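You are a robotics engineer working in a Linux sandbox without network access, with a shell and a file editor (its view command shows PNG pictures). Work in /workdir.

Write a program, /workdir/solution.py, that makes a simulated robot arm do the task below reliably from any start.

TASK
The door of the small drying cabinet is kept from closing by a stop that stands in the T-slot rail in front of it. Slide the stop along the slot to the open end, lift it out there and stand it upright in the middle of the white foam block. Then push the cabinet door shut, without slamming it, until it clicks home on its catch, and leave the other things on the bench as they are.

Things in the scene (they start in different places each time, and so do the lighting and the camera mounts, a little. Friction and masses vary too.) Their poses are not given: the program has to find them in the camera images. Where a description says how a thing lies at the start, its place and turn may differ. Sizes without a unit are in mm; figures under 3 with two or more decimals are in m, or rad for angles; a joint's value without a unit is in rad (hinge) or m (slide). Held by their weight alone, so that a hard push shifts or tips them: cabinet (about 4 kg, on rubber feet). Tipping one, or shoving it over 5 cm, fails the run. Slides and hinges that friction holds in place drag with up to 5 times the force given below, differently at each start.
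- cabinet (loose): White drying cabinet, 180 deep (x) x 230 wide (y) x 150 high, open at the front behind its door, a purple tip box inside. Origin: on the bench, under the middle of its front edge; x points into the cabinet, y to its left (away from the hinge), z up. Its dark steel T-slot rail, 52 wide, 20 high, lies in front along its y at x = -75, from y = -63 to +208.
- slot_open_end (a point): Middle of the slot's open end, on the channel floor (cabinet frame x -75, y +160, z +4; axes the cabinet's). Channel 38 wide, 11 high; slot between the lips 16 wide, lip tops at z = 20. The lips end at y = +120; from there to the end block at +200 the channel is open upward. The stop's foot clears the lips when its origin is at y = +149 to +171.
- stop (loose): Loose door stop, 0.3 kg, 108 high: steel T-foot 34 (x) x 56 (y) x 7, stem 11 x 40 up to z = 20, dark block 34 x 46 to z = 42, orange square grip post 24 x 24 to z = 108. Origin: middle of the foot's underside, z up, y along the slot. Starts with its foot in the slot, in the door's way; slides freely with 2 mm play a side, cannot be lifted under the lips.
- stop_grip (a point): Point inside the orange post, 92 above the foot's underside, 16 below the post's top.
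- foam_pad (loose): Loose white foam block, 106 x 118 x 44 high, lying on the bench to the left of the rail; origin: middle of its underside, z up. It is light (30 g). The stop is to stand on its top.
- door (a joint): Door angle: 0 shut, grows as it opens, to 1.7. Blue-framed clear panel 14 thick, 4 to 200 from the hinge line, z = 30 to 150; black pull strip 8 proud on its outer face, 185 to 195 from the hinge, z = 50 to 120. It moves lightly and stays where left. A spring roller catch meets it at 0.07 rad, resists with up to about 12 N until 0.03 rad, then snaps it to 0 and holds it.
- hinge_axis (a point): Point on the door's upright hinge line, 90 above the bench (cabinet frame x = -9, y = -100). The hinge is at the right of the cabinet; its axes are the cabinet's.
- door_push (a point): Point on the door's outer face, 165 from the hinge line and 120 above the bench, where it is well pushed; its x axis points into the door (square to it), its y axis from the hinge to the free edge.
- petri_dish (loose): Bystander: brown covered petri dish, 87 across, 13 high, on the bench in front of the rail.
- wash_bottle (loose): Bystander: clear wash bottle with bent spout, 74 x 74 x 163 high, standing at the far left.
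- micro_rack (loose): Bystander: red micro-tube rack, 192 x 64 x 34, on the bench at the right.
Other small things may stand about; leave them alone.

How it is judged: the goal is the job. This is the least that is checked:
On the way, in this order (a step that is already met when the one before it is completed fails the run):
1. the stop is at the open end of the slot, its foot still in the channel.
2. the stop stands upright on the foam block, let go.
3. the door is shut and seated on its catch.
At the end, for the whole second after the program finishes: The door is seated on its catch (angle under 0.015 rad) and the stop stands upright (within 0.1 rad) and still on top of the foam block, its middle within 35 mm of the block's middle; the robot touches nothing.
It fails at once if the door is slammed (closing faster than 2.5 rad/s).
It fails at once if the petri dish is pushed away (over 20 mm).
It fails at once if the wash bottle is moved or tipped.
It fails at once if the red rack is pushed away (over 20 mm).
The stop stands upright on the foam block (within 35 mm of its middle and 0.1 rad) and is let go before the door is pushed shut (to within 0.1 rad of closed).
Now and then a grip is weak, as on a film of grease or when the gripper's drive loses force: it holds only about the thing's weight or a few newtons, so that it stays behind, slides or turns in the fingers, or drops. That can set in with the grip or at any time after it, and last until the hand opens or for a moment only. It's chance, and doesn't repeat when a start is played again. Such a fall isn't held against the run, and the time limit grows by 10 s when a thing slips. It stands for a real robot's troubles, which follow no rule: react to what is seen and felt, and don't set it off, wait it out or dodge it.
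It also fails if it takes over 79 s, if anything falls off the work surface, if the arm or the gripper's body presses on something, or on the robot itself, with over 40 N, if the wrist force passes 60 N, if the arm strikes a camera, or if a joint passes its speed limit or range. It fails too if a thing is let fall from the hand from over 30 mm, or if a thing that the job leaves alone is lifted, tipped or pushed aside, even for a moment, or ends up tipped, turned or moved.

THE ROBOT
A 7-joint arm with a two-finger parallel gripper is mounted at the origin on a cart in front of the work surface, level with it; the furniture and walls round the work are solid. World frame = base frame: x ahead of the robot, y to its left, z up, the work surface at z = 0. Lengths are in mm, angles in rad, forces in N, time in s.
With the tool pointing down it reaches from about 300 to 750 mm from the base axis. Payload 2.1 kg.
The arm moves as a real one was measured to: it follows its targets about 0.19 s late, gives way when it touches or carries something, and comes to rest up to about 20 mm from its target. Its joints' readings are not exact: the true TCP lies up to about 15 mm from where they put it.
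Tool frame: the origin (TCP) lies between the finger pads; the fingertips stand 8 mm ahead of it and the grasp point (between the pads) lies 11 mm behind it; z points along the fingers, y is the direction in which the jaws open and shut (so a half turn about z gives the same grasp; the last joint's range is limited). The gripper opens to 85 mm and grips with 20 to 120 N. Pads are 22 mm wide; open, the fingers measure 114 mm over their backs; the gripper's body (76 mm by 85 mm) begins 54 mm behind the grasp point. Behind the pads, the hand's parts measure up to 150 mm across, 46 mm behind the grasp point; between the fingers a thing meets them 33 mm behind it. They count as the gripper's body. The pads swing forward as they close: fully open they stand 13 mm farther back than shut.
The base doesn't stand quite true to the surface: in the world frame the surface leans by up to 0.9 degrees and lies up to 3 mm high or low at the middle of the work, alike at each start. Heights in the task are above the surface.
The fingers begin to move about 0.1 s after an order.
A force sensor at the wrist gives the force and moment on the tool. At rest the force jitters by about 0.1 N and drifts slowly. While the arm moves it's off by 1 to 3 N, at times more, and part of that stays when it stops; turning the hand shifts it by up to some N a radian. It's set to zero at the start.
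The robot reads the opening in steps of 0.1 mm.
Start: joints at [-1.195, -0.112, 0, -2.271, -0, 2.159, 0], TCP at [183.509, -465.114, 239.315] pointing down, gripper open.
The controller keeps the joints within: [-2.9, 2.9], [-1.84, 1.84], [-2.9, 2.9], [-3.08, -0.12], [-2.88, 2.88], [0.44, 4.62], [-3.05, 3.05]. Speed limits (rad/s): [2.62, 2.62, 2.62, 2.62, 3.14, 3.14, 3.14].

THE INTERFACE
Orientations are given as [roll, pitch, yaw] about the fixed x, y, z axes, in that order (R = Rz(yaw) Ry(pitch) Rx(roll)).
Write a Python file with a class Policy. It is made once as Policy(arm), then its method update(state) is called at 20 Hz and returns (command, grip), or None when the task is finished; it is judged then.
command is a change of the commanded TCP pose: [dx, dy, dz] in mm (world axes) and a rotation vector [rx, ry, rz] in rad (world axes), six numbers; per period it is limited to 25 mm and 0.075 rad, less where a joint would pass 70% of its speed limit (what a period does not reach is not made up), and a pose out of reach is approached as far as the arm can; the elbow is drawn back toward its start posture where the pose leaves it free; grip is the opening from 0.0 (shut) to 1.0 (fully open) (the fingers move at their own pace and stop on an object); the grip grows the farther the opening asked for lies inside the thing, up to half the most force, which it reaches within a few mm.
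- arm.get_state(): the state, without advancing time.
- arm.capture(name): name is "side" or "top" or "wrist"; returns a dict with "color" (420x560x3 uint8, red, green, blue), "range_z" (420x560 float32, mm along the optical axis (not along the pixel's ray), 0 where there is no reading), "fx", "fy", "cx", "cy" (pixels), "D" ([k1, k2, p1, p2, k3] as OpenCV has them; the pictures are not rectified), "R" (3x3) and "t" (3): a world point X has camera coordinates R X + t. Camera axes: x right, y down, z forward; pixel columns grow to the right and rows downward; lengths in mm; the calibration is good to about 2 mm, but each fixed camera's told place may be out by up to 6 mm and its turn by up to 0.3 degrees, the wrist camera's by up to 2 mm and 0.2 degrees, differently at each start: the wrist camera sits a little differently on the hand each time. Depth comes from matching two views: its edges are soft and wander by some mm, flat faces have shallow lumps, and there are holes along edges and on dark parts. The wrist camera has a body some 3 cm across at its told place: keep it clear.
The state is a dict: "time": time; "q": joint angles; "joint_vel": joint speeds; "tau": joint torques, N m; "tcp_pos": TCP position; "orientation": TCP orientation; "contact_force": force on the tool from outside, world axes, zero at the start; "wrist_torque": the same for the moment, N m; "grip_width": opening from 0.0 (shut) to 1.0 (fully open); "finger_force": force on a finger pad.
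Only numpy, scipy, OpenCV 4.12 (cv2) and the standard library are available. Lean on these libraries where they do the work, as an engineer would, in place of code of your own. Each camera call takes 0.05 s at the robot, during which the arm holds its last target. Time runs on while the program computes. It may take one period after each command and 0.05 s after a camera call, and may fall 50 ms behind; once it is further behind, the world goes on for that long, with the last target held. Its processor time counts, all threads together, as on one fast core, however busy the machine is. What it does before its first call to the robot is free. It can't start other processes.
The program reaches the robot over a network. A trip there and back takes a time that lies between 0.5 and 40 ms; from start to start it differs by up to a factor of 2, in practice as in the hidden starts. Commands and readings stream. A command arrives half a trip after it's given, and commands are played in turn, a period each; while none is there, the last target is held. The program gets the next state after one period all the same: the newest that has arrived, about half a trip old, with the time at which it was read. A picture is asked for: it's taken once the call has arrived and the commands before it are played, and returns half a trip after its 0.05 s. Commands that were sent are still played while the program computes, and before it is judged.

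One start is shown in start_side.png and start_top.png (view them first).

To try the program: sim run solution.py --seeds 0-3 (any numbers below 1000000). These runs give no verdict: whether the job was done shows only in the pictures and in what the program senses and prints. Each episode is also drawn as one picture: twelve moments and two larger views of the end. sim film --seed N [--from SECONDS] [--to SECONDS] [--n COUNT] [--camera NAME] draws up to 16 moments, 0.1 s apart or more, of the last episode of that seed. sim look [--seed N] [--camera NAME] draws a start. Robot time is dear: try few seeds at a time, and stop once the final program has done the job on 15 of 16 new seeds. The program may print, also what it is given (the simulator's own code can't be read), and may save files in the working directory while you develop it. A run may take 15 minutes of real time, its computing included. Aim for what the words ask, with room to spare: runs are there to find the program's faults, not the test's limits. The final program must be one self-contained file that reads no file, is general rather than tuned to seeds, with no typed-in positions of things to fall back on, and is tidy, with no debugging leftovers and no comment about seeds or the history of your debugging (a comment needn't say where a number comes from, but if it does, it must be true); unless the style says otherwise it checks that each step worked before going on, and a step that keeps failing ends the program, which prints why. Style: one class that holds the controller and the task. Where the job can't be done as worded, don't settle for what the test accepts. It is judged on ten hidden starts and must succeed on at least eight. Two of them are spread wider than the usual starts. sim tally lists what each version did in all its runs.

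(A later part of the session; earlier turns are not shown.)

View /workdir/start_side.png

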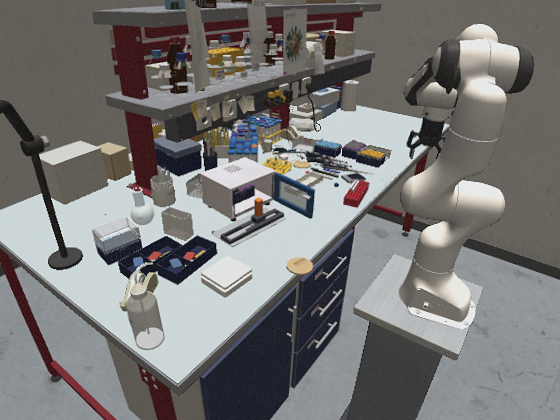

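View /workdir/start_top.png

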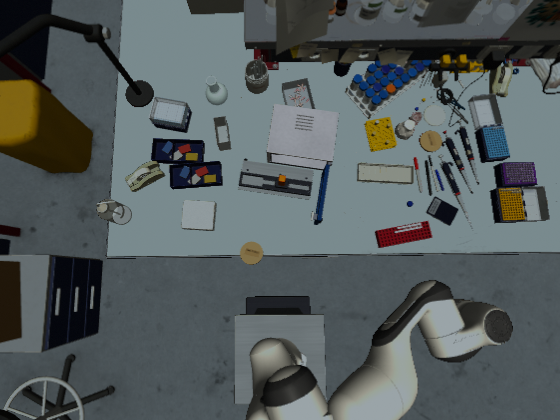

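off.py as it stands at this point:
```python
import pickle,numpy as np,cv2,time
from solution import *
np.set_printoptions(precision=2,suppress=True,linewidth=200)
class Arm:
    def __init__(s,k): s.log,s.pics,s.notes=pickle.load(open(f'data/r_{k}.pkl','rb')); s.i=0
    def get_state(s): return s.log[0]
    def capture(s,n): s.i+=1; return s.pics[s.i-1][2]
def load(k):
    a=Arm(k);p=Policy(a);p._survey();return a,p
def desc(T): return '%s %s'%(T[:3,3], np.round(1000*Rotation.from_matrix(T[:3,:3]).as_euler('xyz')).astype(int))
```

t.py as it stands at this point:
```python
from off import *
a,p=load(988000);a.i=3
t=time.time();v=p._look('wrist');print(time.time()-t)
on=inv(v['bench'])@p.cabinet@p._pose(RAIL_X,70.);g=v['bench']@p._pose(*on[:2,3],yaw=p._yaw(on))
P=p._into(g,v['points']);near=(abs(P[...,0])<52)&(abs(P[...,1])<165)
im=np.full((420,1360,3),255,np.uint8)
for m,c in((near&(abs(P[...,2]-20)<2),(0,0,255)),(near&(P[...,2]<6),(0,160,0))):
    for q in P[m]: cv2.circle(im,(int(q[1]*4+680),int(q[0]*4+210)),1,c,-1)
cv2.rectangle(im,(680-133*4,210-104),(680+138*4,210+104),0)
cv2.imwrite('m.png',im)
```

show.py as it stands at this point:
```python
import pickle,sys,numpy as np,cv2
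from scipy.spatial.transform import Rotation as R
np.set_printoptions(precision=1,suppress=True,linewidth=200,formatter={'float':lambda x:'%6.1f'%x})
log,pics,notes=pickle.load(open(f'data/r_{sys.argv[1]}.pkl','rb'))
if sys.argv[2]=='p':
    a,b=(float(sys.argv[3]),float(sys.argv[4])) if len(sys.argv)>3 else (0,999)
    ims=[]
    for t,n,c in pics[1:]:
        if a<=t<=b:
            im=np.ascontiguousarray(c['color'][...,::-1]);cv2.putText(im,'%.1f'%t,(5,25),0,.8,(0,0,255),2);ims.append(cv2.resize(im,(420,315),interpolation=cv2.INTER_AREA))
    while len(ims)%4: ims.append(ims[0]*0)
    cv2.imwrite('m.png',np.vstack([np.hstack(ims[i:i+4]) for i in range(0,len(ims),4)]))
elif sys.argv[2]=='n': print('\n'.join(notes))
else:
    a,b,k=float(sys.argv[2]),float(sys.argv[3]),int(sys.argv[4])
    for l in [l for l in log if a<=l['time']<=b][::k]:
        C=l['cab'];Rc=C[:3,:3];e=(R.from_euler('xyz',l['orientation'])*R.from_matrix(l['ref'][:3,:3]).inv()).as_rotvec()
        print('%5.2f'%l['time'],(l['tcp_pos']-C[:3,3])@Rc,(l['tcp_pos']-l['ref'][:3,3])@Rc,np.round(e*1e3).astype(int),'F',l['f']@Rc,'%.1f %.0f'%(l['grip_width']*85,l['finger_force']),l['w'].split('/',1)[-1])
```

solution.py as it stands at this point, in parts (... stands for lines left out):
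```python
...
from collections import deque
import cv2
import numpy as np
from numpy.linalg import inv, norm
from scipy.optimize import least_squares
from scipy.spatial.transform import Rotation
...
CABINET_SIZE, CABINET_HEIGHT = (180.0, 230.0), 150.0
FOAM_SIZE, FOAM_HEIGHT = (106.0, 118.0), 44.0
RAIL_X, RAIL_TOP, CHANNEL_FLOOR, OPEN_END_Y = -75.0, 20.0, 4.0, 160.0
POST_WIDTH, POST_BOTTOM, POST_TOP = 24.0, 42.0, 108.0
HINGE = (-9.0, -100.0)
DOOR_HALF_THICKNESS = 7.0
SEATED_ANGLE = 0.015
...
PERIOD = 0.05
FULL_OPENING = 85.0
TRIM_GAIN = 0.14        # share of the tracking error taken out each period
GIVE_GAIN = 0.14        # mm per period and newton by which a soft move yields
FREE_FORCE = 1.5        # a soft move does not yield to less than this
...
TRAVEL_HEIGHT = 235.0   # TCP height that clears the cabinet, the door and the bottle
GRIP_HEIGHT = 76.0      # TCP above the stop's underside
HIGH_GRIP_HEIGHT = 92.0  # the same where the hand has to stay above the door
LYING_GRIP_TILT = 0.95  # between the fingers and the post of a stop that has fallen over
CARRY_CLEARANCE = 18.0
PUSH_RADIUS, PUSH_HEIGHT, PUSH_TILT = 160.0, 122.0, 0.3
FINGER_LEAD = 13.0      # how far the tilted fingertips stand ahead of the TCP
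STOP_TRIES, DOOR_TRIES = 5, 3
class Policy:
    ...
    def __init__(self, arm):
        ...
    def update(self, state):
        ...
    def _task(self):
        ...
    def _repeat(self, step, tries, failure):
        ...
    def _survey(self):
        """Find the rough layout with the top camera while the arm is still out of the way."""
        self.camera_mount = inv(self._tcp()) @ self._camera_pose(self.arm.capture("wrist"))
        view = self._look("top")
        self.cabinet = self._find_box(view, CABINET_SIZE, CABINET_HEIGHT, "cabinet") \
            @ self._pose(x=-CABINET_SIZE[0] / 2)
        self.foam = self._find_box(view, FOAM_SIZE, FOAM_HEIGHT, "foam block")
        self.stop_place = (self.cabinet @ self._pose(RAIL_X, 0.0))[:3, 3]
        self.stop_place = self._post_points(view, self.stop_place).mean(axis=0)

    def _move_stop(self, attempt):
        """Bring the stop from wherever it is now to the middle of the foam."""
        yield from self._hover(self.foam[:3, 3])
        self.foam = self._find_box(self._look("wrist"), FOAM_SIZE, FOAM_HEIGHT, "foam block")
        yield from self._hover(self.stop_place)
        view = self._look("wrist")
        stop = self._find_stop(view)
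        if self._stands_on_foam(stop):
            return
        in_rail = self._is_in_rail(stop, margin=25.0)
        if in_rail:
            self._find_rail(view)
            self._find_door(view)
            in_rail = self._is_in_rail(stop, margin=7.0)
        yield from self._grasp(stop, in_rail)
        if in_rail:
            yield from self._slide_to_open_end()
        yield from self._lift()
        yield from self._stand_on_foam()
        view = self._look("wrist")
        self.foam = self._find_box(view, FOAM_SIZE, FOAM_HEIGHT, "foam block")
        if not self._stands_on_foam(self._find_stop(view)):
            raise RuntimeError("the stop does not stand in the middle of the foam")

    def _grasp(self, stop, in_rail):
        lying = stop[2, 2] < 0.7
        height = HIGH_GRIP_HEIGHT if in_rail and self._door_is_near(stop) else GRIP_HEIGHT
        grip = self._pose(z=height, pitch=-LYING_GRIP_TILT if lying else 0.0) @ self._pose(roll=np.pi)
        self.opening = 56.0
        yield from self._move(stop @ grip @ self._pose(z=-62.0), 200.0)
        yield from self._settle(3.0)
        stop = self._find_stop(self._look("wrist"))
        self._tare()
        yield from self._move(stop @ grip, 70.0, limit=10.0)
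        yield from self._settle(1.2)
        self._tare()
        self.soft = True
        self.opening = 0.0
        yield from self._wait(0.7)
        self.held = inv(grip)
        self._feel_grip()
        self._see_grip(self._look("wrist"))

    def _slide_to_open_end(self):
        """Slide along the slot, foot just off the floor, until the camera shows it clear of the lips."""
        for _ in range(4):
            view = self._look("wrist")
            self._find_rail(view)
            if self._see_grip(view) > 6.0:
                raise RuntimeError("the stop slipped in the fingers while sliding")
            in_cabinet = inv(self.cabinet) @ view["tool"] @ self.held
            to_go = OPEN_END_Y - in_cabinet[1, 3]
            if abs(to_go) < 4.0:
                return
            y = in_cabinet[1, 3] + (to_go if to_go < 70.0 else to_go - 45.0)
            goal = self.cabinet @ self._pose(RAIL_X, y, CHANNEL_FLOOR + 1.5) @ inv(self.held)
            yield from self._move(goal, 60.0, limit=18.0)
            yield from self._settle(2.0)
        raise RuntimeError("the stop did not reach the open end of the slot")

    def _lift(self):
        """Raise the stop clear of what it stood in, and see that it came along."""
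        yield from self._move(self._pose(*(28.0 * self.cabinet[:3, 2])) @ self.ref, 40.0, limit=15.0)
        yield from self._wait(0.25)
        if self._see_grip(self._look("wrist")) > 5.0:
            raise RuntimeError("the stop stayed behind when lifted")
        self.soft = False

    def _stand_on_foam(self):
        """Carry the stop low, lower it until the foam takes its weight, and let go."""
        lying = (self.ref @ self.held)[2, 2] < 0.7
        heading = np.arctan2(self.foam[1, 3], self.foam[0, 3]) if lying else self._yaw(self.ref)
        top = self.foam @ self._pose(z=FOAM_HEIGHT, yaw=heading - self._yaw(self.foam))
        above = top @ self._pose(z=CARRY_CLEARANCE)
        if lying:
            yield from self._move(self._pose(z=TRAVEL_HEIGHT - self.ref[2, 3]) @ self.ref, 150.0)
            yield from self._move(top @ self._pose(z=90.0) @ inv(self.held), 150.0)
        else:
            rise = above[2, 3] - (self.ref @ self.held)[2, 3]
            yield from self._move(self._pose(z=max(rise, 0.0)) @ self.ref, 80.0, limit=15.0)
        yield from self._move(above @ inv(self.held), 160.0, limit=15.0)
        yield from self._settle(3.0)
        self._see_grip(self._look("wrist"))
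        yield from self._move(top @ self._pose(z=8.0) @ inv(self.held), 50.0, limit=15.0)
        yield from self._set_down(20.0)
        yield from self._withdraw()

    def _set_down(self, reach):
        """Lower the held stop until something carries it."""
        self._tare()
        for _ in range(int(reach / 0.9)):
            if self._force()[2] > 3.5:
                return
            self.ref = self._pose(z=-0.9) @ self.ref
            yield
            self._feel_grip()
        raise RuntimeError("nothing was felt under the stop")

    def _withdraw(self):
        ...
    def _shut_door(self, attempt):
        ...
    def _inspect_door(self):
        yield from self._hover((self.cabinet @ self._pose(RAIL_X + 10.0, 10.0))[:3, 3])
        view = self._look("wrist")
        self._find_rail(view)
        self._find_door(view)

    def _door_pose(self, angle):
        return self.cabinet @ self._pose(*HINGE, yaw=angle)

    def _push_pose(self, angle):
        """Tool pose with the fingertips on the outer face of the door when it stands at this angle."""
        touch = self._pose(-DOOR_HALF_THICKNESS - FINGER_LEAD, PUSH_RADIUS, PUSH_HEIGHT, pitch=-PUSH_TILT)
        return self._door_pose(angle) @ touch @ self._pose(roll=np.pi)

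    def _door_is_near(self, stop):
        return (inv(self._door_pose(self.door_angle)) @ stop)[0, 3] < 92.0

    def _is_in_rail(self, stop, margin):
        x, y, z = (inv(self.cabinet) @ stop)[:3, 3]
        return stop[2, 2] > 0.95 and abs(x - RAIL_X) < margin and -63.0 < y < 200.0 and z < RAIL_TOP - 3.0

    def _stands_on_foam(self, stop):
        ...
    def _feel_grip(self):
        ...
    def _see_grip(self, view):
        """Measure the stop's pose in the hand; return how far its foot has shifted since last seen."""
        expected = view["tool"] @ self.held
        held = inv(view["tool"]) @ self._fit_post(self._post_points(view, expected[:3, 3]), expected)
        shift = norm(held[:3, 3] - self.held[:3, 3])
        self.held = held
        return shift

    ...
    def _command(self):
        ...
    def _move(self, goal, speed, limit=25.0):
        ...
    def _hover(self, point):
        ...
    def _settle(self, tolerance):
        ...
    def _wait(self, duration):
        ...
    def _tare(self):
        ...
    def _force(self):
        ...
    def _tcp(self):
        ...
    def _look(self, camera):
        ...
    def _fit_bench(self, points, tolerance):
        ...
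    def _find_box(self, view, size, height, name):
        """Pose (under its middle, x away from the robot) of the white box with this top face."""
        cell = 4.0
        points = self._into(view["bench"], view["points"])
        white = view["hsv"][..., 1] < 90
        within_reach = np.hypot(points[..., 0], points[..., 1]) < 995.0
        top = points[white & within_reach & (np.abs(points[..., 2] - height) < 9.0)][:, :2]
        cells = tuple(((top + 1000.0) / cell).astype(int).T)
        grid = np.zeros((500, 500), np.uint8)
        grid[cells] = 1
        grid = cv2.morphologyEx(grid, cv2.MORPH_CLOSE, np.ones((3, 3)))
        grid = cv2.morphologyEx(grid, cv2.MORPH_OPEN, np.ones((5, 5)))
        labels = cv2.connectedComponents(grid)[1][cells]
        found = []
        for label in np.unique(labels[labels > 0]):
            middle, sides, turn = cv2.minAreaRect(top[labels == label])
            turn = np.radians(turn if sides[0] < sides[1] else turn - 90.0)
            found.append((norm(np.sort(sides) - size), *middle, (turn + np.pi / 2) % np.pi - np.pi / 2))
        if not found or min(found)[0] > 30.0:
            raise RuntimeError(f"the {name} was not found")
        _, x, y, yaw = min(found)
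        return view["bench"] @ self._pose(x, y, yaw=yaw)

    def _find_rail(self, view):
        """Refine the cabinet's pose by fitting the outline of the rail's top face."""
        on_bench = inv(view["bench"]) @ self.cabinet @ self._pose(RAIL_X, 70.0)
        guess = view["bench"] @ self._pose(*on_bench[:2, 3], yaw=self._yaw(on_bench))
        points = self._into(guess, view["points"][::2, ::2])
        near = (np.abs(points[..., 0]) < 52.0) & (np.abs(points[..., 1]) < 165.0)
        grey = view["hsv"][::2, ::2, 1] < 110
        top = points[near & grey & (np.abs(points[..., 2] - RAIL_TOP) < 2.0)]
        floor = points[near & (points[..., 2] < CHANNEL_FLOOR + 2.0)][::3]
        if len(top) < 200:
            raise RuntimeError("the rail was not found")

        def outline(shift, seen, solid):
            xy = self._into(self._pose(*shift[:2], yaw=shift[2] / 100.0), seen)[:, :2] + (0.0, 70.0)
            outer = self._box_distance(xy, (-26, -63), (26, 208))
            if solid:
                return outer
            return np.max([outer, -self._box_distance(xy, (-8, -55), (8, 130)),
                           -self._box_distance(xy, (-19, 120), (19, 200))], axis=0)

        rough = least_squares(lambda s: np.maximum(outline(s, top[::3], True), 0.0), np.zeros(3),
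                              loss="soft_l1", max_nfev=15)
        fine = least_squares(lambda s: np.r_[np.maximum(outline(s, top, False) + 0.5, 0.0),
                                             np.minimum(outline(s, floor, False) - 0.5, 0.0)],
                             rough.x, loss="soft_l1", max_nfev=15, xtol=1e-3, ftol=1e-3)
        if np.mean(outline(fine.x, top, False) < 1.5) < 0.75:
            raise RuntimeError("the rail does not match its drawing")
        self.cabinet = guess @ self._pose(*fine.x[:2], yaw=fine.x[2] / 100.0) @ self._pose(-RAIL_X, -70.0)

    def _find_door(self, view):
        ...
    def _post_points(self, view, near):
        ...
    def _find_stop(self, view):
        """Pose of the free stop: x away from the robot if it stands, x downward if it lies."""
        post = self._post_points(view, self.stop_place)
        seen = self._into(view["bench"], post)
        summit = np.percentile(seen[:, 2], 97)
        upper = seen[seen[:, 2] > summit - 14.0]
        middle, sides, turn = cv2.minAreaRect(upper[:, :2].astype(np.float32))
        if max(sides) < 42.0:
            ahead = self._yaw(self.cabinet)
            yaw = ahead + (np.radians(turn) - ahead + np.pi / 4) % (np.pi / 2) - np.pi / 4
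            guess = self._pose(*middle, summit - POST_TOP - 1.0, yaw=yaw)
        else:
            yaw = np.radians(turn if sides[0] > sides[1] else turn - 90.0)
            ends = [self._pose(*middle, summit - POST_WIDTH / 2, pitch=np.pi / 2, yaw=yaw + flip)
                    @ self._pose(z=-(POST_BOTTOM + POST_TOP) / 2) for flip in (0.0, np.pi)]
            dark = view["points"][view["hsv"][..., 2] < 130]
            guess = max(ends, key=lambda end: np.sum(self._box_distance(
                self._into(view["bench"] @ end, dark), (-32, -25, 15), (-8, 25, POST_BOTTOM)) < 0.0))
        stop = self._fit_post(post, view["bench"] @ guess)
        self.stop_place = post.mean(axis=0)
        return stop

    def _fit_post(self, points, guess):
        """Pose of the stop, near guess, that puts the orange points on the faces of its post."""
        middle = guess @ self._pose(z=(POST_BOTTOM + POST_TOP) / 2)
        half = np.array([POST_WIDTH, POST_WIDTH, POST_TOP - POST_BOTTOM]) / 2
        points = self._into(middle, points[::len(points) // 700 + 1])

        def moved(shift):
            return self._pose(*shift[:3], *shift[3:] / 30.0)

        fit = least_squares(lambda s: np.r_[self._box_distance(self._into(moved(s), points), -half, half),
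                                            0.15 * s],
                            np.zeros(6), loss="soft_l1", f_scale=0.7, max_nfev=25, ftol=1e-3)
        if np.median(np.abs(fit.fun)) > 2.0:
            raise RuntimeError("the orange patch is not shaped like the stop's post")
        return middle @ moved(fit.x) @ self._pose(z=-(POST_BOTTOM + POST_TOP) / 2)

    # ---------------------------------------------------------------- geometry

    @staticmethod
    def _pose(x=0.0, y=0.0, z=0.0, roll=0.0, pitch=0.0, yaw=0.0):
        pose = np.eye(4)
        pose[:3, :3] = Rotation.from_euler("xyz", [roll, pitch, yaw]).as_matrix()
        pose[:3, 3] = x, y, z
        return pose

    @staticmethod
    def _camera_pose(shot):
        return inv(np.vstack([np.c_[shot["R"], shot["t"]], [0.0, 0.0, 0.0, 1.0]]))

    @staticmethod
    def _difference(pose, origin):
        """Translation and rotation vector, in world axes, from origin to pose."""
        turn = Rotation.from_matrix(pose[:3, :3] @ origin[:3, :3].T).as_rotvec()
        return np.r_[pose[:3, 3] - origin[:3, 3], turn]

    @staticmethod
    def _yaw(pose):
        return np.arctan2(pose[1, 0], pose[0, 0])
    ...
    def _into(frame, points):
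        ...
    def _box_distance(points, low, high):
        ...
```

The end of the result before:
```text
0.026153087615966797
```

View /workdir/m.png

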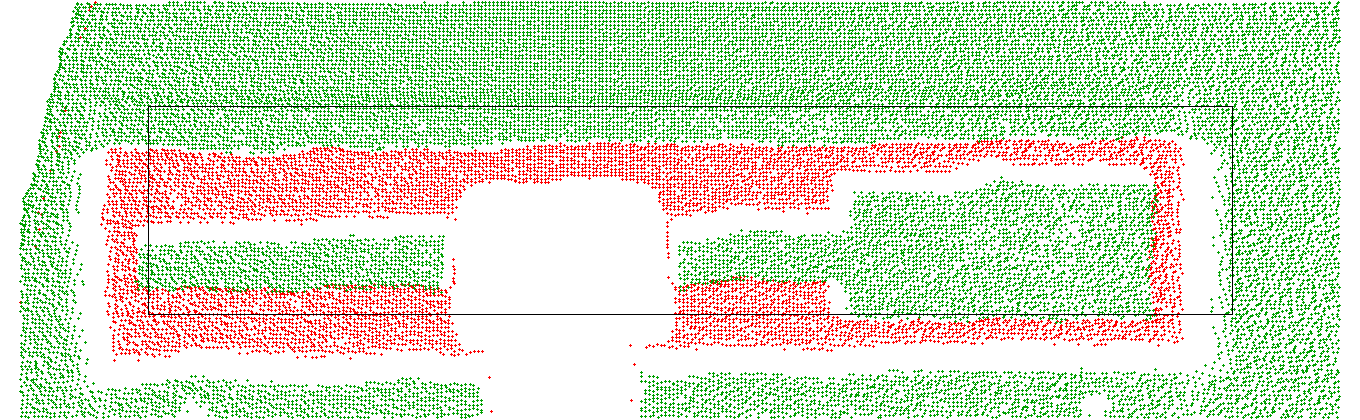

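```bash
cd /workdir; python3 - <<'E'
s=open('solution.py').read()
def rep(a,b):
    global s
    assert s.count(a)==1,a
    s=s.replace(a,b)
rep('''points = self._into(guess, view["points"][::2, ::2])''','''points = self._into(guess, view["points"][::2, ::2].astype(float))''')
rep('''    def _fit_post(self, points, guess):
        """Pose of the stop, near guess, that puts the orange points on the faces of its post."""''','''    def _fit_post(self, points, guess, free):
        """Pose of the stop, near guess, that puts the orange points on the faces of its post.

        free marks which of the stop's own x, y, z, roll, pitch and yaw may change.
        """''')
rep('''            return self._pose(*shift[:3], *shift[3:] / 30.0)
''','''            return self._pose(*shift * free / (1, 1, 1, 30, 30, 30))
''')
rep('''        held = inv(view["tool"]) @ self._fit_post(self._post_points(view, expected[:3, 3]), expected)
''','''        post = self._post_points(view, expected[:3, 3])
        held = inv(view["tool"]) @ self._fit_post(post, expected, free=(1, 0, 1, 0, 1, 0))
''')
rep('''        stop = self._fit_post(post, view["bench"] @ guess)
        self.stop_place = post.mean(axis=0)
''','''        stop = self._fit_post(post, view["bench"] @ guess, free=(1, 1, 1, 1, 1, 1))
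        if self._is_in_rail(stop, margin=7.0):
            guess = self.cabinet @ self._pose(*(inv(self.cabinet) @ stop)[:3, 3])
            stop = self._fit_post(post, guess, free=(1, 1, 1, 0, 0, 0))
        self.stop_place = post.mean(axis=0)
''')
rep('''        stop = self._find_stop(view)
        if self._stands_on_foam(stop):
            return
        in_rail = self._is_in_rail(stop, margin=25.0)
        if in_rail:
            self._find_rail(view)
            self._find_door(view)
            in_rail = self._is_in_rail(stop, margin=7.0)
''','''        if self._is_in_rail(self._find_stop(view), margin=30.0):
            self._find_rail(view)
        stop = self._find_stop(view)
        if self._stands_on_foam(stop):
            return
        in_rail = self._is_in_rail(stop, margin=7.0)
''')
rep('''        self.stop_place = (self.cabinet @''','''        self._find_door(view)
        self.stop_place = (self.cabinet @''') if 0 else None
rep('''        yield from self._grasp(stop, in_rail)
''','''        cramped = in_rail and self._door_is_near(view, stop)
        yield from self._grasp(stop, HIGH_GRIP_HEIGHT if cramped else GRIP_HEIGHT)
''')
rep('''    def _grasp(self, stop, in_rail):''','''    def _grasp(self, stop, height):''')
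rep('''        height = HIGH_GRIP_HEIGHT if in_rail and self._door_is_near(stop) else GRIP_HEIGHT
''','')
rep('''    def _door_is_near(self, stop):
        return (inv(self._door_pose(self.door_angle)) @ stop)[0, 3] < 92.0
''','''    def _door_is_near(self, view, stop):
        """Whether anything as high as the door stands where the wide part of the hand would go."""
        points = self._into(stop, view["points"][::2, ::2]).reshape(-1, 3)
        return np.sum(self._box_distance(points, (-30, -84, 125), (30, -30, 155)) < 0.0) > 20
''')
open('solution.py','w').write(s)
E
cat > t.py <<'E'
from off import *
a,p=load(988000)
for i in (3,5,7,9,11):
    a.i=i;v=p._look('wrist');t=time.time();p._find_rail(v);print(time.time()-t,desc(p.cabinet));p._find_door(v);t=time.time();s=p._find_stop(v);print(time.time()-t,p.door_angle,desc(inv(p.cabinet)@s),p._door_is_near(v,s))
E
python3 t.py; cat solution.py harness.py > dev.py; sim run dev.py --seeds 2
```

```text
0.03823733329772949 [614.22 -94.4    7.45] [ -26  -27 -147]
seed 2: ran (24.99 s)
  peaks (forces smoothed over 0.04 s; joint_speed as a share of its limit): {'wrist_N': 5.44, 'joint_speed': 0.36}
  printed:
    Traceback (most recent call last):
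      File "/workdir/dev.py", line 557, in update
        try: r=super().update(st)
               ~~~~~~~~~~~~~~^^^^
      File "/workdir/dev.py", line 67, in update
        next(self.steps)
        ~~~~^^^^^^^^^^^^
      File "/workdir/dev.py", line 80, in _task
        yield from self._repeat(self._shut_door, DOOR_TRIES, "the door could not be shut")
      File "/workdir/dev.py", line 86, in _repeat
        yield from step(attempt)
      File "/workdir/dev.py", line 216, in _shut_door
        yield from self._inspect_door()
      File "/workdir/dev.py", line 250, in _inspect_door
        self._find_door(view)
        ~~~~~~~~~~~~~~~^^^^^^
      File "/workdir/dev.py", line 571, in _find_door
        super()._find_door(v); s.note('door %.4f'%s.door_angle)
        ~~~~~~~~~~~~~~~~~~^^^
      File "/workdir/dev.py", line 441, in _find_door
        _, sides, turn = cv2.minAreaRect(edge)
                         ~~~~~~~~~~~~~~~^^^^^^
    cv2.error: OpenCV(4.12.0) /io/opencv/modules/imgproc/src/convhull.cpp:143: error: (-215:Assertion failed) total >= 0 && (depth == CV_32F || depth == CV_32S) in function 'convexHull'
    
    id 988000
     0.00 cabinet [694.5 -96.5   0.2] rpy(mrad) [  -7   -6 -160]
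     0.00 foam block [473.2 364.2  -4.7] rpy(mrad) [  -6    7 1418]
     3.55 foam block [488.2 361.3   0.1] rpy(mrad) [ -37    7 1444]
     5.53 stop in cab [-66.8  41.9   9.5] rpy(mrad) [-19  -1  -4] | foam [-381.  -107.1    1.5] rpy(mrad) [  -20    30 -1609]
     5.53 rail [614.2 -94.5   7.5] rpy(mrad) [ -26  -27 -147] 24ms
     5.53 stop in cab [-74.9  53.7   4.4] rpy(mrad) [0 0 0] | foam [-380.9 -108.8    1.5] rpy(mrad) [  -20    10 -1592]
     6.87 stop in cab [-76.9  56.9   3.8] rpy(mrad) [0 0 0] | foam [-377.8 -106.8    0.8] rpy(mrad) [  -20    10 -1592]
    10.29 held [ -3.4   0.  -75.8] rpy(mrad) [ 0 14  0] shift 3.4 cab [-78.7  56.6   3.7] w 23.2 ff 60
    10.29 rail [613.1 -87.2   6.2] rpy(mrad) [ -21  -27 -136] 76ms
    10.29 held [ -3.    0.  -75.8] rpy(mrad) [0 9 0] shift 0.4 cab [-75.6  50.5   4.5] w 23.2 ff 60
    12.10 rail [615.4 -86.2   7. ] rpy(mrad) [ -19  -28 -135] 40ms
    12.10 held [ -3.4   0.  -75.8] rpy(mrad) [ 0 14  0] shift 0.4 cab [-77.2 112.9   4.5] w 23.2 ff 60
    13.53 rail [617.2 -86.2   7.6] rpy(mrad) [ -18  -29 -135] 36ms
    13.53 held [ -3.3   0.  -75.8] rpy(mrad) [ 0 13  0] shift 0.1 cab [-77.2 159.9   4.5] w 23.2 ff 60
    14.81 held [ -3.7   0.  -75.8] rpy(mrad) [ 0 17  0] shift 0.4 cab [-73.3 161.2  31.1] w 23.2 ff 59
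    17.89 held [ -3.3  -0.  -75.8] rpy(mrad) [ 0 14  0] shift 0.4 cab [-188.8  423.9   67.2] w 23.2 ff 59
    21.48 foam block [488. 361.   1.] rpy(mrad) [ -38    9 1434]
    21.48 stop in cab [-178.6  426.7   51. ] rpy(mrad) [ -7 -16 -15] | foam [  1.5 -10.1  44.4] rpy(mrad) [  -16    -8 -1585]
    23.60 rail [612.3 -95.8   6.2] rpy(mrad) [ -29  -25 -147] 28ms
seed 2 drawn, picture: /workdir/pics/film_6_2.png
1 run
Traceback (most recent call last):
  File "/workdir/t.py", line 4, in <module>
    a.i=i;v=p._look('wrist');t=time.time();p._find_rail(v);print(time.time()-t,desc(p.cabinet));p._find_door(v);t=time.time();s=p._find_stop(v);print(time.time()-t,p.door_angle,desc(inv(p.cabinet)@s),p._door_is_near(v,s))
                                                                                                ~~~~~~~~~~~~^^^
  File "/workdir/solution.py", line 441, in _find_door
    _, sides, turn = cv2.minAreaRect(edge)
                     ~~~~~~~~~~~~~~~^^^^^^
cv2.error: OpenCV(4.12.0) /io/opencv/modules/imgproc/src/convhull.cpp:143: error: (-215:Assertion failed) total >= 0 && (depth == CV_32F || depth == CV_32S) in function 'convexHull'
```

```bash
cd /workdir; python3 show.py 988000 5.5 21.5 3; python3 show.py 988000 p
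```

View /workdir/m.png

```text
 5.53 [ -84.6   60.9  233.8] [  -0.9    1.8    3.6] [-9  6 -4] F [  -0.4    0.8    0.0] 85.0 0 grasp/move
 5.77 [ -84.4   62.7  232.3] [  -2.4    4.7   18.4] [4 6 0] F [   0.0    0.3    0.3] 82.7 0 grasp/move
 5.92 [ -83.9   62.9  228.5] [  -4.6    6.5   41.5] [14  5 -1] F [  -0.1    0.0    0.9] 62.4 0 grasp/move
 6.07 [ -83.3   62.4  212.7] [  -6.6    7.6   52.6] [23  1 -4] F [  -0.6    0.6    1.3] 56.0 0 grasp/move
 6.22 [ -82.2   61.3  185.0] [  -7.1    7.5   41.2] [30  0 -7] F [  -0.1    0.5    0.4] 56.0 0 grasp/move
 6.37 [ -80.9   59.9  156.5] [  -6.0    6.1   14.0] [29  1 -7] F [  -0.4    1.1   -0.5] 56.0 0 grasp/settle/wait
 6.52 [ -79.8   58.4  140.0] [  -4.8    4.7   -2.5] [25  4 -4] F [   0.2    0.7   -0.8] 56.0 0 grasp/settle/wait
 6.67 [ -78.9   56.7  137.6] [  -4.0    3.0   -4.8] [19  4  1] F [  -0.3    0.4   -0.5] 56.0 0 grasp/settle
 6.82 [ -76.8   54.8  139.1] [  -1.9    1.1   -3.3] [11  1  8] F [   0.4    0.9   -0.0] 56.0 0 grasp/settle
 7.04 [ -73.5   52.9  141.5] [   1.5   -0.9    2.0] [ 3 -5 15] F [  -0.3   -0.3    0.2] 56.0 0 grasp/move
 7.19 [ -73.0   52.8  141.9] [   2.3   -1.5   10.1] [ 1 -6 16] F [  -0.2   -0.2    0.2] 56.0 0 grasp/move
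 7.34 [ -73.1   53.0  141.7] [   2.5   -1.8   20.6] [-1 -6 13] F [  -0.7   -0.3    0.3] 56.0 0 grasp/move
 7.49 [ -73.9   53.7  137.6] [   2.0   -1.7   28.5] [-2 -2  7] F [  -0.2   -0.3    0.8] 56.0 0 grasp/move
 7.64 [ -75.0   54.5  126.3] [   1.3   -1.5   29.0] [-2  0  2] F [   0.1   -0.3    1.0] 56.0 0 grasp/move
 7.79 [ -76.3   55.2  110.9] [   0.4   -1.2   23.5] [-2  3  0] F [  -0.5   -0.1    0.1] 56.0 0 grasp/move
 7.94 [ -77.1   55.9   96.0] [  -0.2   -0.9   14.8] [-1  4 -2] F [  -0.6   -0.6    0.1] 56.0 0 grasp/move
 8.09 [ -77.2   56.4   84.8] [  -0.3   -0.5    5.0] [ 0  4 -2] F [  -0.5    0.1    0.3] 56.0 0 grasp/settle/wait
 8.24 [ -76.9   56.7   79.0] [   0.0   -0.1   -0.8] [ 0  4 -2] F [  -0.2   -0.2   -0.2] 56.0 0 grasp/settle/wait
 8.39 [ -76.4   56.9   78.3] [   0.5    0.0   -1.5] [ 0  2 -1] F [  -0.2   -0.2    0.0] 56.0 0 grasp/settle
 8.54 [ -76.0   57.0   78.4] [   1.0    0.2   -1.4] [ 0  0 -1] F [  -0.1   -0.3    0.1] 56.0 0 grasp/settle
 8.69 [ -75.8   57.1   78.5] [   1.1    0.2   -1.3] [-1  0 -1] F [  -0.2   -0.5    0.1] 56.0 0 grasp/settle
 8.84 [ -75.8   57.0   78.5] [   1.1    0.2   -1.3] [-1  0 -1] F [  -0.2   -0.3    0.3] 56.0 0 grasp/settle
 8.99 [ -75.8   57.0   78.5] [   1.1    0.2   -1.3] [-1  0 -1] F [  -0.2   -0.3    0.2] 56.0 0 grasp/settle
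 9.14 [ -75.8   56.9   78.5] [   1.1    0.0   -1.3] [-1  0 -1] F [  -0.1   -0.4    0.1] 56.0 0 grasp/settle
 9.29 [ -75.8   56.9   78.5] [   1.2    0.1   -1.3] [-1  0 -1] F [  -0.2   -0.3    0.0] 56.0 0 grasp/settle
 9.44 [ -75.8   56.9   78.5] [   1.1   -0.0   -1.3] [-1  0 -1] F [  -0.1   -0.3    0.2] 56.0 0 grasp/settle
 9.59 [ -75.7   56.8   78.5] [   1.2   -0.0   -1.3] [-2  0 -1] F [  -0.1   -0.0   -0.0] 56.0 0 grasp/wait
 9.74 [ -75.7   56.8   78.6] [   1.2   -0.0   -1.2] [-2  0 -1] F [   0.1    0.0   -0.1] 53.6 0 grasp/wait
 9.89 [ -75.4   56.8   79.2] [   1.5   -0.0   -0.6] [-2 -2 -1] F [  -0.1    0.0   -0.1] 31.6 0 grasp/wait
10.04 [ -75.4   56.7   79.5] [   1.5   -0.2   -0.3] [-2 -2 -1] F [   0.0    0.1   -0.1] 23.2 60 grasp/wait
10.19 [ -75.4   56.7   79.6] [   1.6   -0.2   -0.2] [-2 -2 -1] F [   0.4    0.1   -0.7] 23.2 60 grasp/wait
10.50 [ -73.0   51.0   80.3] [   1.1   -1.2   -0.2] [-2 -2 -1] F [   0.5    0.1   -0.9] 23.2 60 slide_to_open_end/move
10.65 [ -73.3   51.0   80.3] [   0.7   -5.9   -0.3] [-2 -1 -2] F [   0.4   -0.1   -0.8] 23.2 60 slide_to_open_end/move
10.80 [ -73.7   52.1   80.3] [   0.1  -12.5   -0.4] [-3  1 -1] F [   0.2   -0.7   -0.6] 23.2 60 slide_to_open_end/move
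10.95 [ -74.3   56.4   80.4] [  -0.7  -17.9   -0.4] [-3  2  4] F [   0.2   -0.9   -0.5] 23.2 60 slide_to_open_end/move
11.10 [ -74.5   64.2   80.8] [  -1.1  -20.7   -0.1] [-4  1  4] F [   2.0   -0.5   -3.5] 23.2 59 slide_to_open_end/move
11.25 [ -74.5   74.2   81.4] [  -1.4  -21.0    0.4] [-3 -3  2] F [   2.7   -0.6   -3.6] 23.2 59 slide_to_open_end/move
11.40 [ -74.6   84.6   82.2] [  -1.7  -19.7    1.0] [-3 -7 -1] F [   3.4   -0.9   -3.8] 23.2 59 slide_to_open_end/move
11.55 [ -74.4   94.5   83.0] [  -1.7  -16.7    1.7] [ -2 -10  -2] F [   3.4   -0.7   -3.7] 23.2 59 slide_to_open_end/move
11.70 [ -74.0  103.5   82.2] [  -1.4  -11.3    0.9] [  0 -10  -2] F [   2.8   -0.5   -3.5] 23.2 59 slide_to_open_end/move
11.85 [ -73.1  110.1   81.3] [  -0.5   -4.9   -0.0] [  1 -10   0] F [   0.3   -0.4    0.1] 23.2 60 slide_to_open_end/settle/wait
12.00 [ -73.1  113.5   81.4] [  -0.4   -1.5    0.0] [ 1 -9  2] F [   0.5   -0.7    0.8] 23.2 60 slide_to_open_end/settle/wait
12.22 [ -74.7  112.9   80.3] [  -0.0   -2.2   -0.1] [ 0 -4  2] F [   0.5   -0.8    0.2] 23.2 60 slide_to_open_end/move
12.38 [ -74.6  113.1   80.3] [  -0.1   -7.4   -0.3] [-1 -1  1] F [   0.2   -0.8    0.3] 23.2 60 slide_to_open_end/move
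12.53 [ -74.4  115.4   80.3] [  -0.3  -13.5   -0.4] [-1  2  0] F [   0.3   -1.4    0.1] 23.2 60 slide_to_open_end/move
12.68 [ -74.2  121.7   80.4] [  -0.6  -16.9   -0.5] [-1  3 -1] F [   0.2   -1.3    0.3] 23.2 60 slide_to_open_end/move
12.82 [ -74.0  131.3   80.5] [  -0.8  -16.7   -0.6] [ 0  3 -1] F [   0.6   -0.4    0.1] 23.2 60 slide_to_open_end/move
12.97 [ -73.6  142.0   80.7] [  -0.8  -13.7   -0.6] [1 2 0] F [   0.3   -0.7   -0.2] 23.2 60 slide_to_open_end/move
13.12 [ -73.3  151.2   80.8] [  -0.6   -8.5   -0.6] [ 2  2 -1] F [   0.6   -0.6    0.2] 23.2 60 slide_to_open_end/move
13.28 [ -73.1  157.4   80.9] [  -0.4   -2.6   -0.5] [ 2  2 -1] F [   0.4   -0.2   -0.0] 23.2 60 slide_to_open_end/settle/wait
13.43 [ -72.9  159.9   80.9] [  -0.2   -0.1   -0.4] [2 2 0] F [   0.3   -0.6   -0.1] 23.2 60 slide_to_open_end/settle/wait
13.66 [ -74.5  159.8   80.3] [  -0.2    0.0   -1.3] [2 3 0] F [   0.1   -0.6    0.1] 23.2 60 lift/move
13.81 [ -74.5  159.8   80.3] [  -0.2    0.0   -5.3] [2 3 0] F [   0.0   -0.6   -0.0] 23.2 60 lift/move
13.96 [ -74.5  159.9   80.4] [  -0.2    0.1  -11.1] [2 3 0] F [   0.4   -0.4   -2.2] 23.2 59 lift/move
14.11 [ -74.4  160.5   80.9] [  -0.1    0.6  -17.2] [2 4 0] F [   0.7   -0.2   -3.9] 23.2 59 lift/move
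14.26 [ -74.0  161.4   82.5] [   0.4    1.6  -21.4] [1 7 1] F [  -0.2    0.1   -3.9] 23.2 59 lift/move
14.41 [ -72.9  162.3   86.7] [   1.4    2.5  -21.2] [0 9 2] F [   0.0    0.0   -4.0] 23.2 59 lift/move
14.56 [ -71.9  162.4   94.1] [   2.4    2.6  -14.7] [-1  7  2] F [  -0.2    0.3   -4.1] 23.2 59 lift/wait
14.71 [ -71.2  161.9  102.2] [   3.2    2.1   -6.6] [-1  3  1] F [  -0.0    0.7   -3.5] 23.2 59 lift/wait
14.94 [ -70.3  161.0  109.0] [   4.0    1.2   -1.7] [-2 -1  0] F [  -0.3    0.1   -3.7] 23.2 59 stand_on_foam/move
15.09 [ -70.3  160.6  109.9] [   3.7    1.0   -8.9] [-2 -1 -1] F [  -0.4    0.3   -3.7] 23.2 59 stand_on_foam/move
15.24 [ -71.0  160.2  112.0] [   2.7    0.7  -16.5] [-3  1 -1] F [  -0.4    0.4   -4.3] 23.2 59 stand_on_foam/move
15.39 [ -71.8  159.6  119.1] [   1.7    0.3  -15.8] [-4  2 -1] F [  -0.3    0.2   -3.8] 23.2 59 stand_on_foam/move
15.54 [ -72.3  159.1  129.4] [   1.9   -2.0   -6.0] [-5  0 -2] F [  -0.5    0.2   -3.6] 23.2 59 stand_on_foam/move
15.69 [ -72.7  158.9  137.2] [   5.3  -10.8    1.5] [-6 -3 -1] F [  -0.0    0.1   -3.0] 23.2 59 stand_on_foam/move
15.84 [ -74.9  161.3  138.7] [   9.4  -23.3    2.5] [-6 -2  2] F [  -0.1   -0.2   -3.1] 23.2 59 stand_on_foam/move
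15.99 [ -80.3  169.8  136.9] [  12.5  -34.5    0.1] [-7  4  3] F [   0.3   -0.6   -3.5] 23.2 59 stand_on_foam/move
16.14 [ -87.8  186.6  135.8] [  15.1  -41.5   -1.7] [-7  8  3] F [  -0.5   -0.1   -3.6] 23.2 59 stand_on_foam/move
16.29 [ -97.3  210.0  136.0] [  16.9  -44.5   -2.4] [-4 10  3] F [   0.4   -0.2   -3.7] 23.2 59 stand_on_foam/move
16.44 [-108.9  236.6  136.8] [  17.3  -45.8   -2.3] [ 0 11  2] F [   0.2   -0.2   -3.8] 23.2 59 stand_on_foam/move
16.59 [-122.4  264.1  137.9] [  15.9  -46.7   -2.2] [ 4 13  1] F [   0.2   -0.6   -3.5] 23.2 59 stand_on_foam/move
16.74 [-137.6  291.0  139.0] [  12.5  -47.3   -1.9] [ 7 14 -1] F [  -0.8   -0.0   -3.7] 23.2 59 stand_on_foam/move
16.89 [-151.7  316.9  141.7] [   9.3  -47.1    0.0] [ 8 10 -1] F [  -0.6   -0.3   -3.4] 23.2 59 stand_on_foam/move
17.04 [-163.5  342.3  145.7] [   7.3  -44.3    3.3] [10  1 -1] F [   0.0    0.1   -3.6] 23.2 59 stand_on_foam/move
17.19 [-173.5  365.8  147.6] [   5.0  -39.1    4.7] [10 -2  0] F [  -0.8    0.2   -3.5] 23.2 59 stand_on_foam/move
17.34 [-181.4  386.3  147.6] [   2.7  -31.4    4.2] [ 9 -3 -1] F [  -0.3    1.0   -3.5] 23.2 59 stand_on_foam/move
17.49 [-186.6  403.0  146.6] [   0.1  -21.1    3.1] [ 7 -2 -1] F [  -0.4    0.3   -4.2] 23.2 59 stand_on_foam/move
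17.64 [-189.4  415.1  145.3] [  -2.5   -9.5    1.8] [ 6  0 -1] F [  -0.2    0.5   -3.5] 23.2 59 stand_on_foam/settle/wait
17.79 [-189.3  421.4  144.0] [  -2.4   -3.1    0.5] [ 5  2 -1] F [  -0.5    0.2   -3.8] 23.2 59 stand_on_foam/settle/wait
18.02 [-185.1  422.9  142.6] [   1.9   -1.6    0.3] [ 2  2 -4] F [  -0.3    0.0   -3.7] 23.2 59 stand_on_foam/move
18.18 [-183.7  423.3  142.2] [   3.3   -1.3    4.5] [ 0  0 -4] F [  -0.0    0.1   -3.5] 23.2 59 stand_on_foam/move
18.32 [-184.2  423.7  140.8] [   2.8   -0.9    6.9] [-2  0 -3] F [   0.1    0.4   -3.1] 23.2 59 stand_on_foam/move
18.48 [-185.9  423.8  137.5] [   1.2   -0.9    5.7] [-7  3 -1] F [  -0.2    0.1   -0.3] 23.2 59 stand_on_foam/set_down
18.62 [-187.3  423.6  134.2] [  -0.2   -1.1    5.1] [-11   7   1] F [  -0.1    0.1   -0.7] 23.2 59 stand_on_foam/set_down
18.77 [-187.9  423.2  131.9] [  -0.7   -1.6    5.6] [-15   9   2] F [  -0.0    0.3   -0.4] 23.2 59 stand_on_foam/set_down
18.93 [-187.2  423.3  130.1] [   0.0   -1.5    6.4] [-15   7   2] F [  -0.2   -0.0   -0.5] 23.2 59 stand_on_foam/set_down
19.07 [-185.6  424.5  127.8] [   1.7   -0.4    6.8] [-11   2   1] F [  -0.5   -0.3   -0.6] 23.2 59 stand_on_foam/set_down
19.23 [-184.1  425.4  126.7] [   3.4    0.5    8.4] [-8 -3  1] F [  -0.6   -0.6    2.7] 23.2 60 stand_on_foam/set_down
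19.38 [-183.5  426.1  126.6] [   0.1    0.2   -0.0] [ 1 -1  0] F [  -1.2   -1.4    5.7] 23.2 60 stand_on_foam/withdraw/wait
19.52 [-183.0  426.8  125.9] [   0.7    0.9   -0.7] [ 3 -5  1] F [  -0.2   -0.3    3.5] 32.7 0 stand_on_foam/withdraw/wait
19.68 [-183.2  426.7  123.8] [   0.5    0.8   -2.8] [ 4 -7  1] F [  -0.3   -0.4    3.1] 54.9 0 stand_on_foam/withdraw/wait
19.82 [-183.0  426.3  123.4] [   0.6    0.4   -3.9] [ 2 -7  1] F [  -0.0   -0.2    3.4] 60.0 0 stand_on_foam/withdraw/move
19.98 [-183.0  426.2  123.3] [   0.9    0.4  -12.1] [ 2 -8  0] F [  -0.1   -0.2    3.3] 60.0 0 stand_on_foam/withdraw/move
20.12 [-183.2  426.6  123.6] [   1.1    0.8  -25.5] [ 4 -7 -2] F [  -0.1   -0.3    2.9] 60.0 0 stand_on_foam/withdraw/move
20.27 [-182.3  428.3  129.2] [   2.4    2.6  -34.4] [  8 -11  -4] F [   0.1    0.1    2.3] 60.0 0 stand_on_foam/withdraw/move
20.43 [-181.8  429.1  143.9] [   3.2    3.4  -30.3] [  8 -11  -7] F [   0.0   -0.2    2.6] 60.0 0 stand_on_foam/withdraw/move
20.57 [-182.0  428.9  162.4] [   3.0    3.3  -15.5] [  7 -11  -9] F [  -0.5   -0.0    2.6] 60.0 0 stand_on_foam/withdraw/move
20.73 [-183.2  427.9  176.0] [   1.3    2.5  -17.2] [  5 -11 -11] F [   0.0    0.3    3.7] 62.4 0 stand_on_foam/withdraw/move
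20.88 [-184.7  426.1  183.3] [  -0.8    1.2  -33.2] [  1  -7 -13] F [  -0.5   -0.3    3.0] 82.5 0 stand_on_foam/withdraw/move
21.02 [-184.5  425.0  196.7] [  -1.2    0.5  -39.1] [ -3  -2 -12] F [   0.2    0.2    2.9] 85.0 0 stand_on_foam/withdraw/move
21.18 [-183.2  424.8  218.9] [   0.0    0.3  -21.7] [ -4  -1 -11] F [  -0.2   -0.1    3.1] 85.0 0 stand_on_foam/withdraw/wait
21.32 [-182.5  424.5  238.5] [   0.7    0.1   -2.0] [-1 -4 -9] F [  -0.3    0.6    4.2] 85.0 0 stand_on_foam/withdraw/wait
21.48 [-183.1  424.1  244.6] [  -0.3    0.9    4.0] [ 1 -5 -6] F [  -0.1   -0.2    3.9] 85.0 0 inspect_door/hover/move
```

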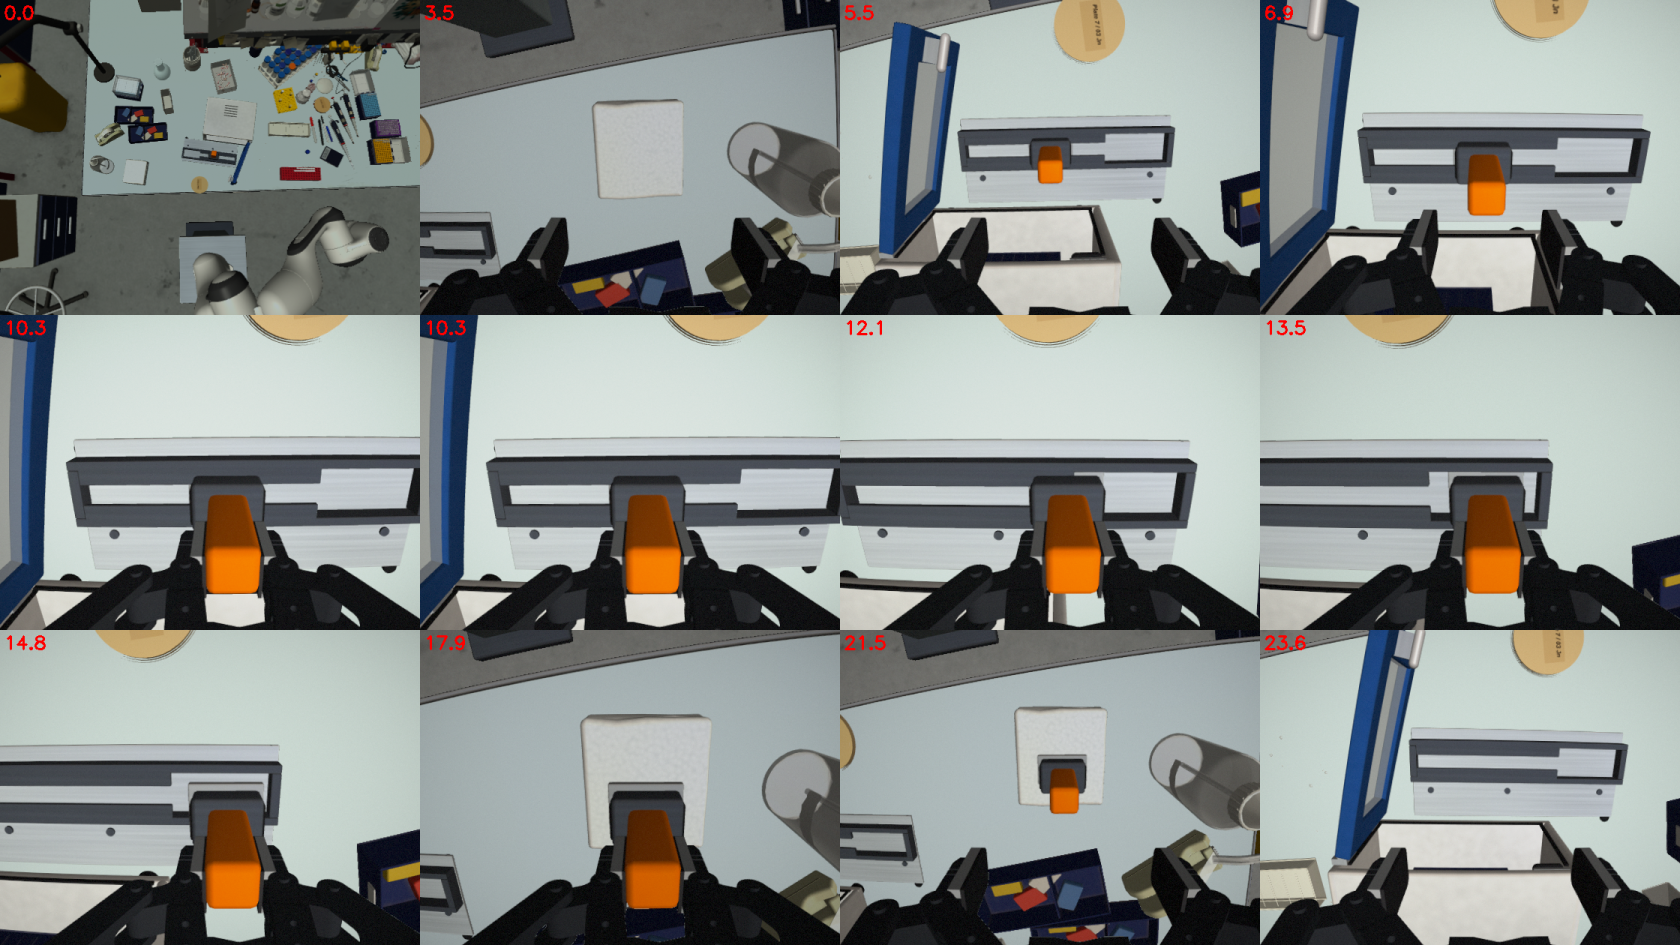

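```bash
cd /workdir; cat > ed.py <<'E'
s=open('solution.py').read()
def rep(a,b):
    global s
    assert s.count(a)==1,(s.count(a),a)
    s=s.replace(a,b)
def save(): open('solution.py','w').write(s)
E
python3 - <<'E'
from ed import *
rep('''            middle, sides, turn = cv2.minAreaRect(top[labels == label])
            turn = np.radians(turn if sides[0] < sides[1] else turn - 90.0)
            found.append((norm(np.sort(sides) - size), *middle, (turn + np.pi / 2) % np.pi - np.pi / 2))
''','''            middle, sides, turn = self._rectangle(top[labels == label])
            found.append((norm(sides - size), *middle, (turn + np.pi / 2) % np.pi - np.pi / 2))
''')
rep('''        _, sides, turn = cv2.minAreaRect(edge)
        if max(sides) < 100.0 or min(sides) > 22.0:
            raise RuntimeError("the door's top edge is not clearly seen")
        turn = np.radians(turn if sides[0] < sides[1] else turn - 90.0)
''','''        _, sides, turn = self._rectangle(edge)
        if sides[0] > 22.0 or sides[1] < 100.0:
            raise RuntimeError("the door's top edge is not clearly seen")
''')
rep('''cv2.minAreaRect(upper[:, :2].astype(np.float32))
        if max(sides) < 42.0:''','''self._rectangle(upper)
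        if sides[1] < 42.0:''')
rep("(np.radians(turn) - ahead","(turn - ahead")
rep('''            yaw = np.radians(turn if sides[0] > sides[1] else turn - 90.0)
''','')
rep("yaw=yaw + flip)","yaw=turn + flip)")
rep("for flip in (0.0, np.pi)]","for flip in (-np.pi / 2, np.pi / 2)]")
rep('''    @staticmethod
    def _box_distance''','''    @staticmethod
    def _rectangle(points):
        """Middle, (short, long) sides and the short side's direction of the points' outline in xy."""
        middle, sides, turn = cv2.minAreaRect(np.ascontiguousarray(points[:, :2], np.float32))
        return middle, np.sort(sides), np.radians(turn if sides[0] < sides[1] else turn - 90.0)

    @staticmethod
    def _box_distance''')
rep("self._settle(1.2)","self._settle(2.0)")
rep('''        self._feel_grip()
        self._see_grip(self._look("wrist"))
''','''        self._feel_grip()
        self._see_grip(self._look("wrist"))
''')
rep('''        top = self.foam @ self._pose(z=FOAM_HEIGHT, yaw=heading - self._yaw(self.foam))
        above = top @ self._pose(z=CARRY_CLEARANCE)
        if lying:''','''
        def over_foam(gap):
            """Tool pose that holds the stop upright this far above the middle of the foam."""
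            stop = self.foam @ self._pose(z=FOAM_HEIGHT + gap, yaw=heading - self._yaw(self.foam))
            return stop @ inv(self.held)

        if lying:''')
rep("top @ self._pose(z=90.0) @ inv(self.held)","over_foam(90.0)")
rep("above[2, 3] - (self.ref @ self.held)[2, 3]","over_foam(CARRY_CLEARANCE)[2, 3] - self.ref[2, 3]")
rep("above @ inv(self.held)","over_foam(CARRY_CLEARANCE)")
rep('''        self._see_grip(self._look("wrist"))
        yield from self._move(top @ self._pose(z=8.0) @ inv(self.held), 50.0, limit=15.0)''','''        view = self._look("wrist")
        self._see_grip(view)
        self._find_foam(view)
        yield from self._move(over_foam(8.0), 50.0, limit=15.0)''')
rep('''self.foam = self._find_box(self._look("wrist"), FOAM_SIZE, FOAM_HEIGHT, "foam block")''','''self._find_foam(self._look("wrist"))''')
rep('''        self.foam = self._find_box(view, FOAM_SIZE, FOAM_HEIGHT, "foam block")
        if not''','''        self._find_foam(view)
        if not''')
rep('''        self.foam = self._find_box(view, FOAM_SIZE, FOAM_HEIGHT, "foam block")
        self.stop''','''        self._find_foam(view)
        self.stop''')
rep('''    def _find_rail(self''','''    def _find_foam(self, view):
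        self.foam = self._find_box(view, FOAM_SIZE, FOAM_HEIGHT, "foam block")

    def _find_rail(self''')
save()
E
python3 t.py;cat solution.py harness.py > dev.py; sim run dev.py --seeds 3
```

```text
0.023797273635864258 [614.22 -94.4    7.45] [ -26  -27 -147]
0.01792001724243164 1.3291691858306067 [-74.92  53.68   4.44] [0 0 0] False
0.06046009063720703 [612.98 -87.3    6.11] [ -21  -26 -136]
seed 3: ran (49.23 s)
  peaks (forces smoothed over 0.04 s; joint_speed as a share of its limit): {'wrist_N': 19.55, 'joint_speed': 0.5}
  printed:
    36.3 s: the door's top edge is not clearly seen
    45.8 s: the door's top edge is not clearly seen
    47.2 s: the door's top edge is not clearly seen
    Giving up: the door could not be shut in 3 tries
    id 36918
     0.00 cabinet [ 682.5 -121.3   -0.2] rpy(mrad) [-11  -1 -19]
     0.00 foam block [459.4 344.4  -5.4] rpy(mrad) [ -8   8 834]
     3.43 foam block [477.8 346.1   1.6] rpy(mrad) [-37 -12 857]
     5.55 stop in cab [-65.   20.9  10.6] rpy(mrad) [-37 -18  19] | foam [-302.1 -328.5   -0.2] rpy(mrad) [ -33   17 -857]
     5.55 rail [ 602.4 -125.1    8.2] rpy(mrad) [-34 -21 -19] 28ms
     5.55 stop in cab [-74.8  27.6   4.4] rpy(mrad) [0 0 0] | foam [-301.  -327.8   -0.3] rpy(mrad) [ -19   15 -875]
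     7.22 stop in cab [-76.   30.8   3.6] rpy(mrad) [0 0 0] | foam [-299.3 -324.8   -1.1] rpy(mrad) [ -19   15 -875]
     9.54 held [ -3.6  -0.  -77.9] rpy(mrad) [ 0 21  0] shift 4.1 cab [-76.9  30.4   3.6] w 23.2 ff 59
     9.54 rail [ 601.2 -118.2    7. ] rpy(mrad) [-29 -22 -14] 116ms
     9.54 held [ -3.5  -0.  -77.8] rpy(mrad) [ 0 20  0] shift 0.1 cab [-75.4  23.8   4.4] w 23.2 ff 59
    12.07 rail [ 605.  -115.8    8.6] rpy(mrad) [-26 -25 -11] 40ms
    12.07 held [ -3.5  -0.  -77.9] rpy(mrad) [ 0 21  0] shift 0.0 cab [-77.9 111.4   4.5] w 23.2 ff 59
    13.75 rail [ 607.2 -114.9    9.4] rpy(mrad) [-24 -26 -10] 40ms
    13.75 held [ -3.4  -0.  -77.9] rpy(mrad) [ 0 18  0] shift 0.2 cab [-77.4 157.7   4.6] w 23.2 ff 59
    15.02 held [ -3.3  -0.  -77.9] rpy(mrad) [ 0 18  0] shift 0.1 cab [-73.  158.9  29.2] w 23.2 ff 59
    18.18 held [ -3.2  -0.  -78. ] rpy(mrad) [ 0 16  0] shift 0.1 cab [-134.5  457.6   68.1] w 23.2 ff 59
    18.18 foam block [474.7 349.1   1.4] rpy(mrad) [-35 -12 852]
    21.76 foam block [477.9 346.1   2.1] rpy(mrad) [-38 -11 842]
    21.76 stop in cab [-128.6  461.2   51.9] rpy(mrad) [-17  -2  58] | foam [ 5.1 -3.1 44.4] rpy(mrad) [ -25    8 -793]
    23.93 rail [ 601.6 -126.9    7.4] rpy(mrad) [-36 -20 -21] 24ms
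    23.93 door 1.4743
    36.29 rail [ 603.3 -127.     6.8] rpy(mrad) [-36 -20 -24] 24ms
    37.72 rail [ 603.7 -127.4    6.8] rpy(mrad) [-36 -20 -22] 28ms
    37.72 door 0.0405
    45.78 rail [ 620.5 -125.9    7.1] rpy(mrad) [-36 -21 -41] 36ms
    47.25 rail [ 620.9 -126.8    7.2] rpy(mrad) [-36 -21 -40] 24ms
seed 3 drawn, picture: /workdir/pics/film_7_3.png
1 run
Traceback (most recent call last):
  File "/workdir/t.py", line 4, in <module>
    a.i=i;v=p._look('wrist');t=time.time();p._find_rail(v);print(time.time()-t,desc(p.cabinet));p._find_door(v);t=time.time();s=p._find_stop(v);print(time.time()-t,p.door_angle,desc(inv(p.cabinet)@s),p._door_is_near(v,s))
                                                                                                ~~~~~~~~~~~~^^^
  File "/workdir/solution.py", line 448, in _find_door
    raise RuntimeError("the door was not found")
RuntimeError: the door was not found
```

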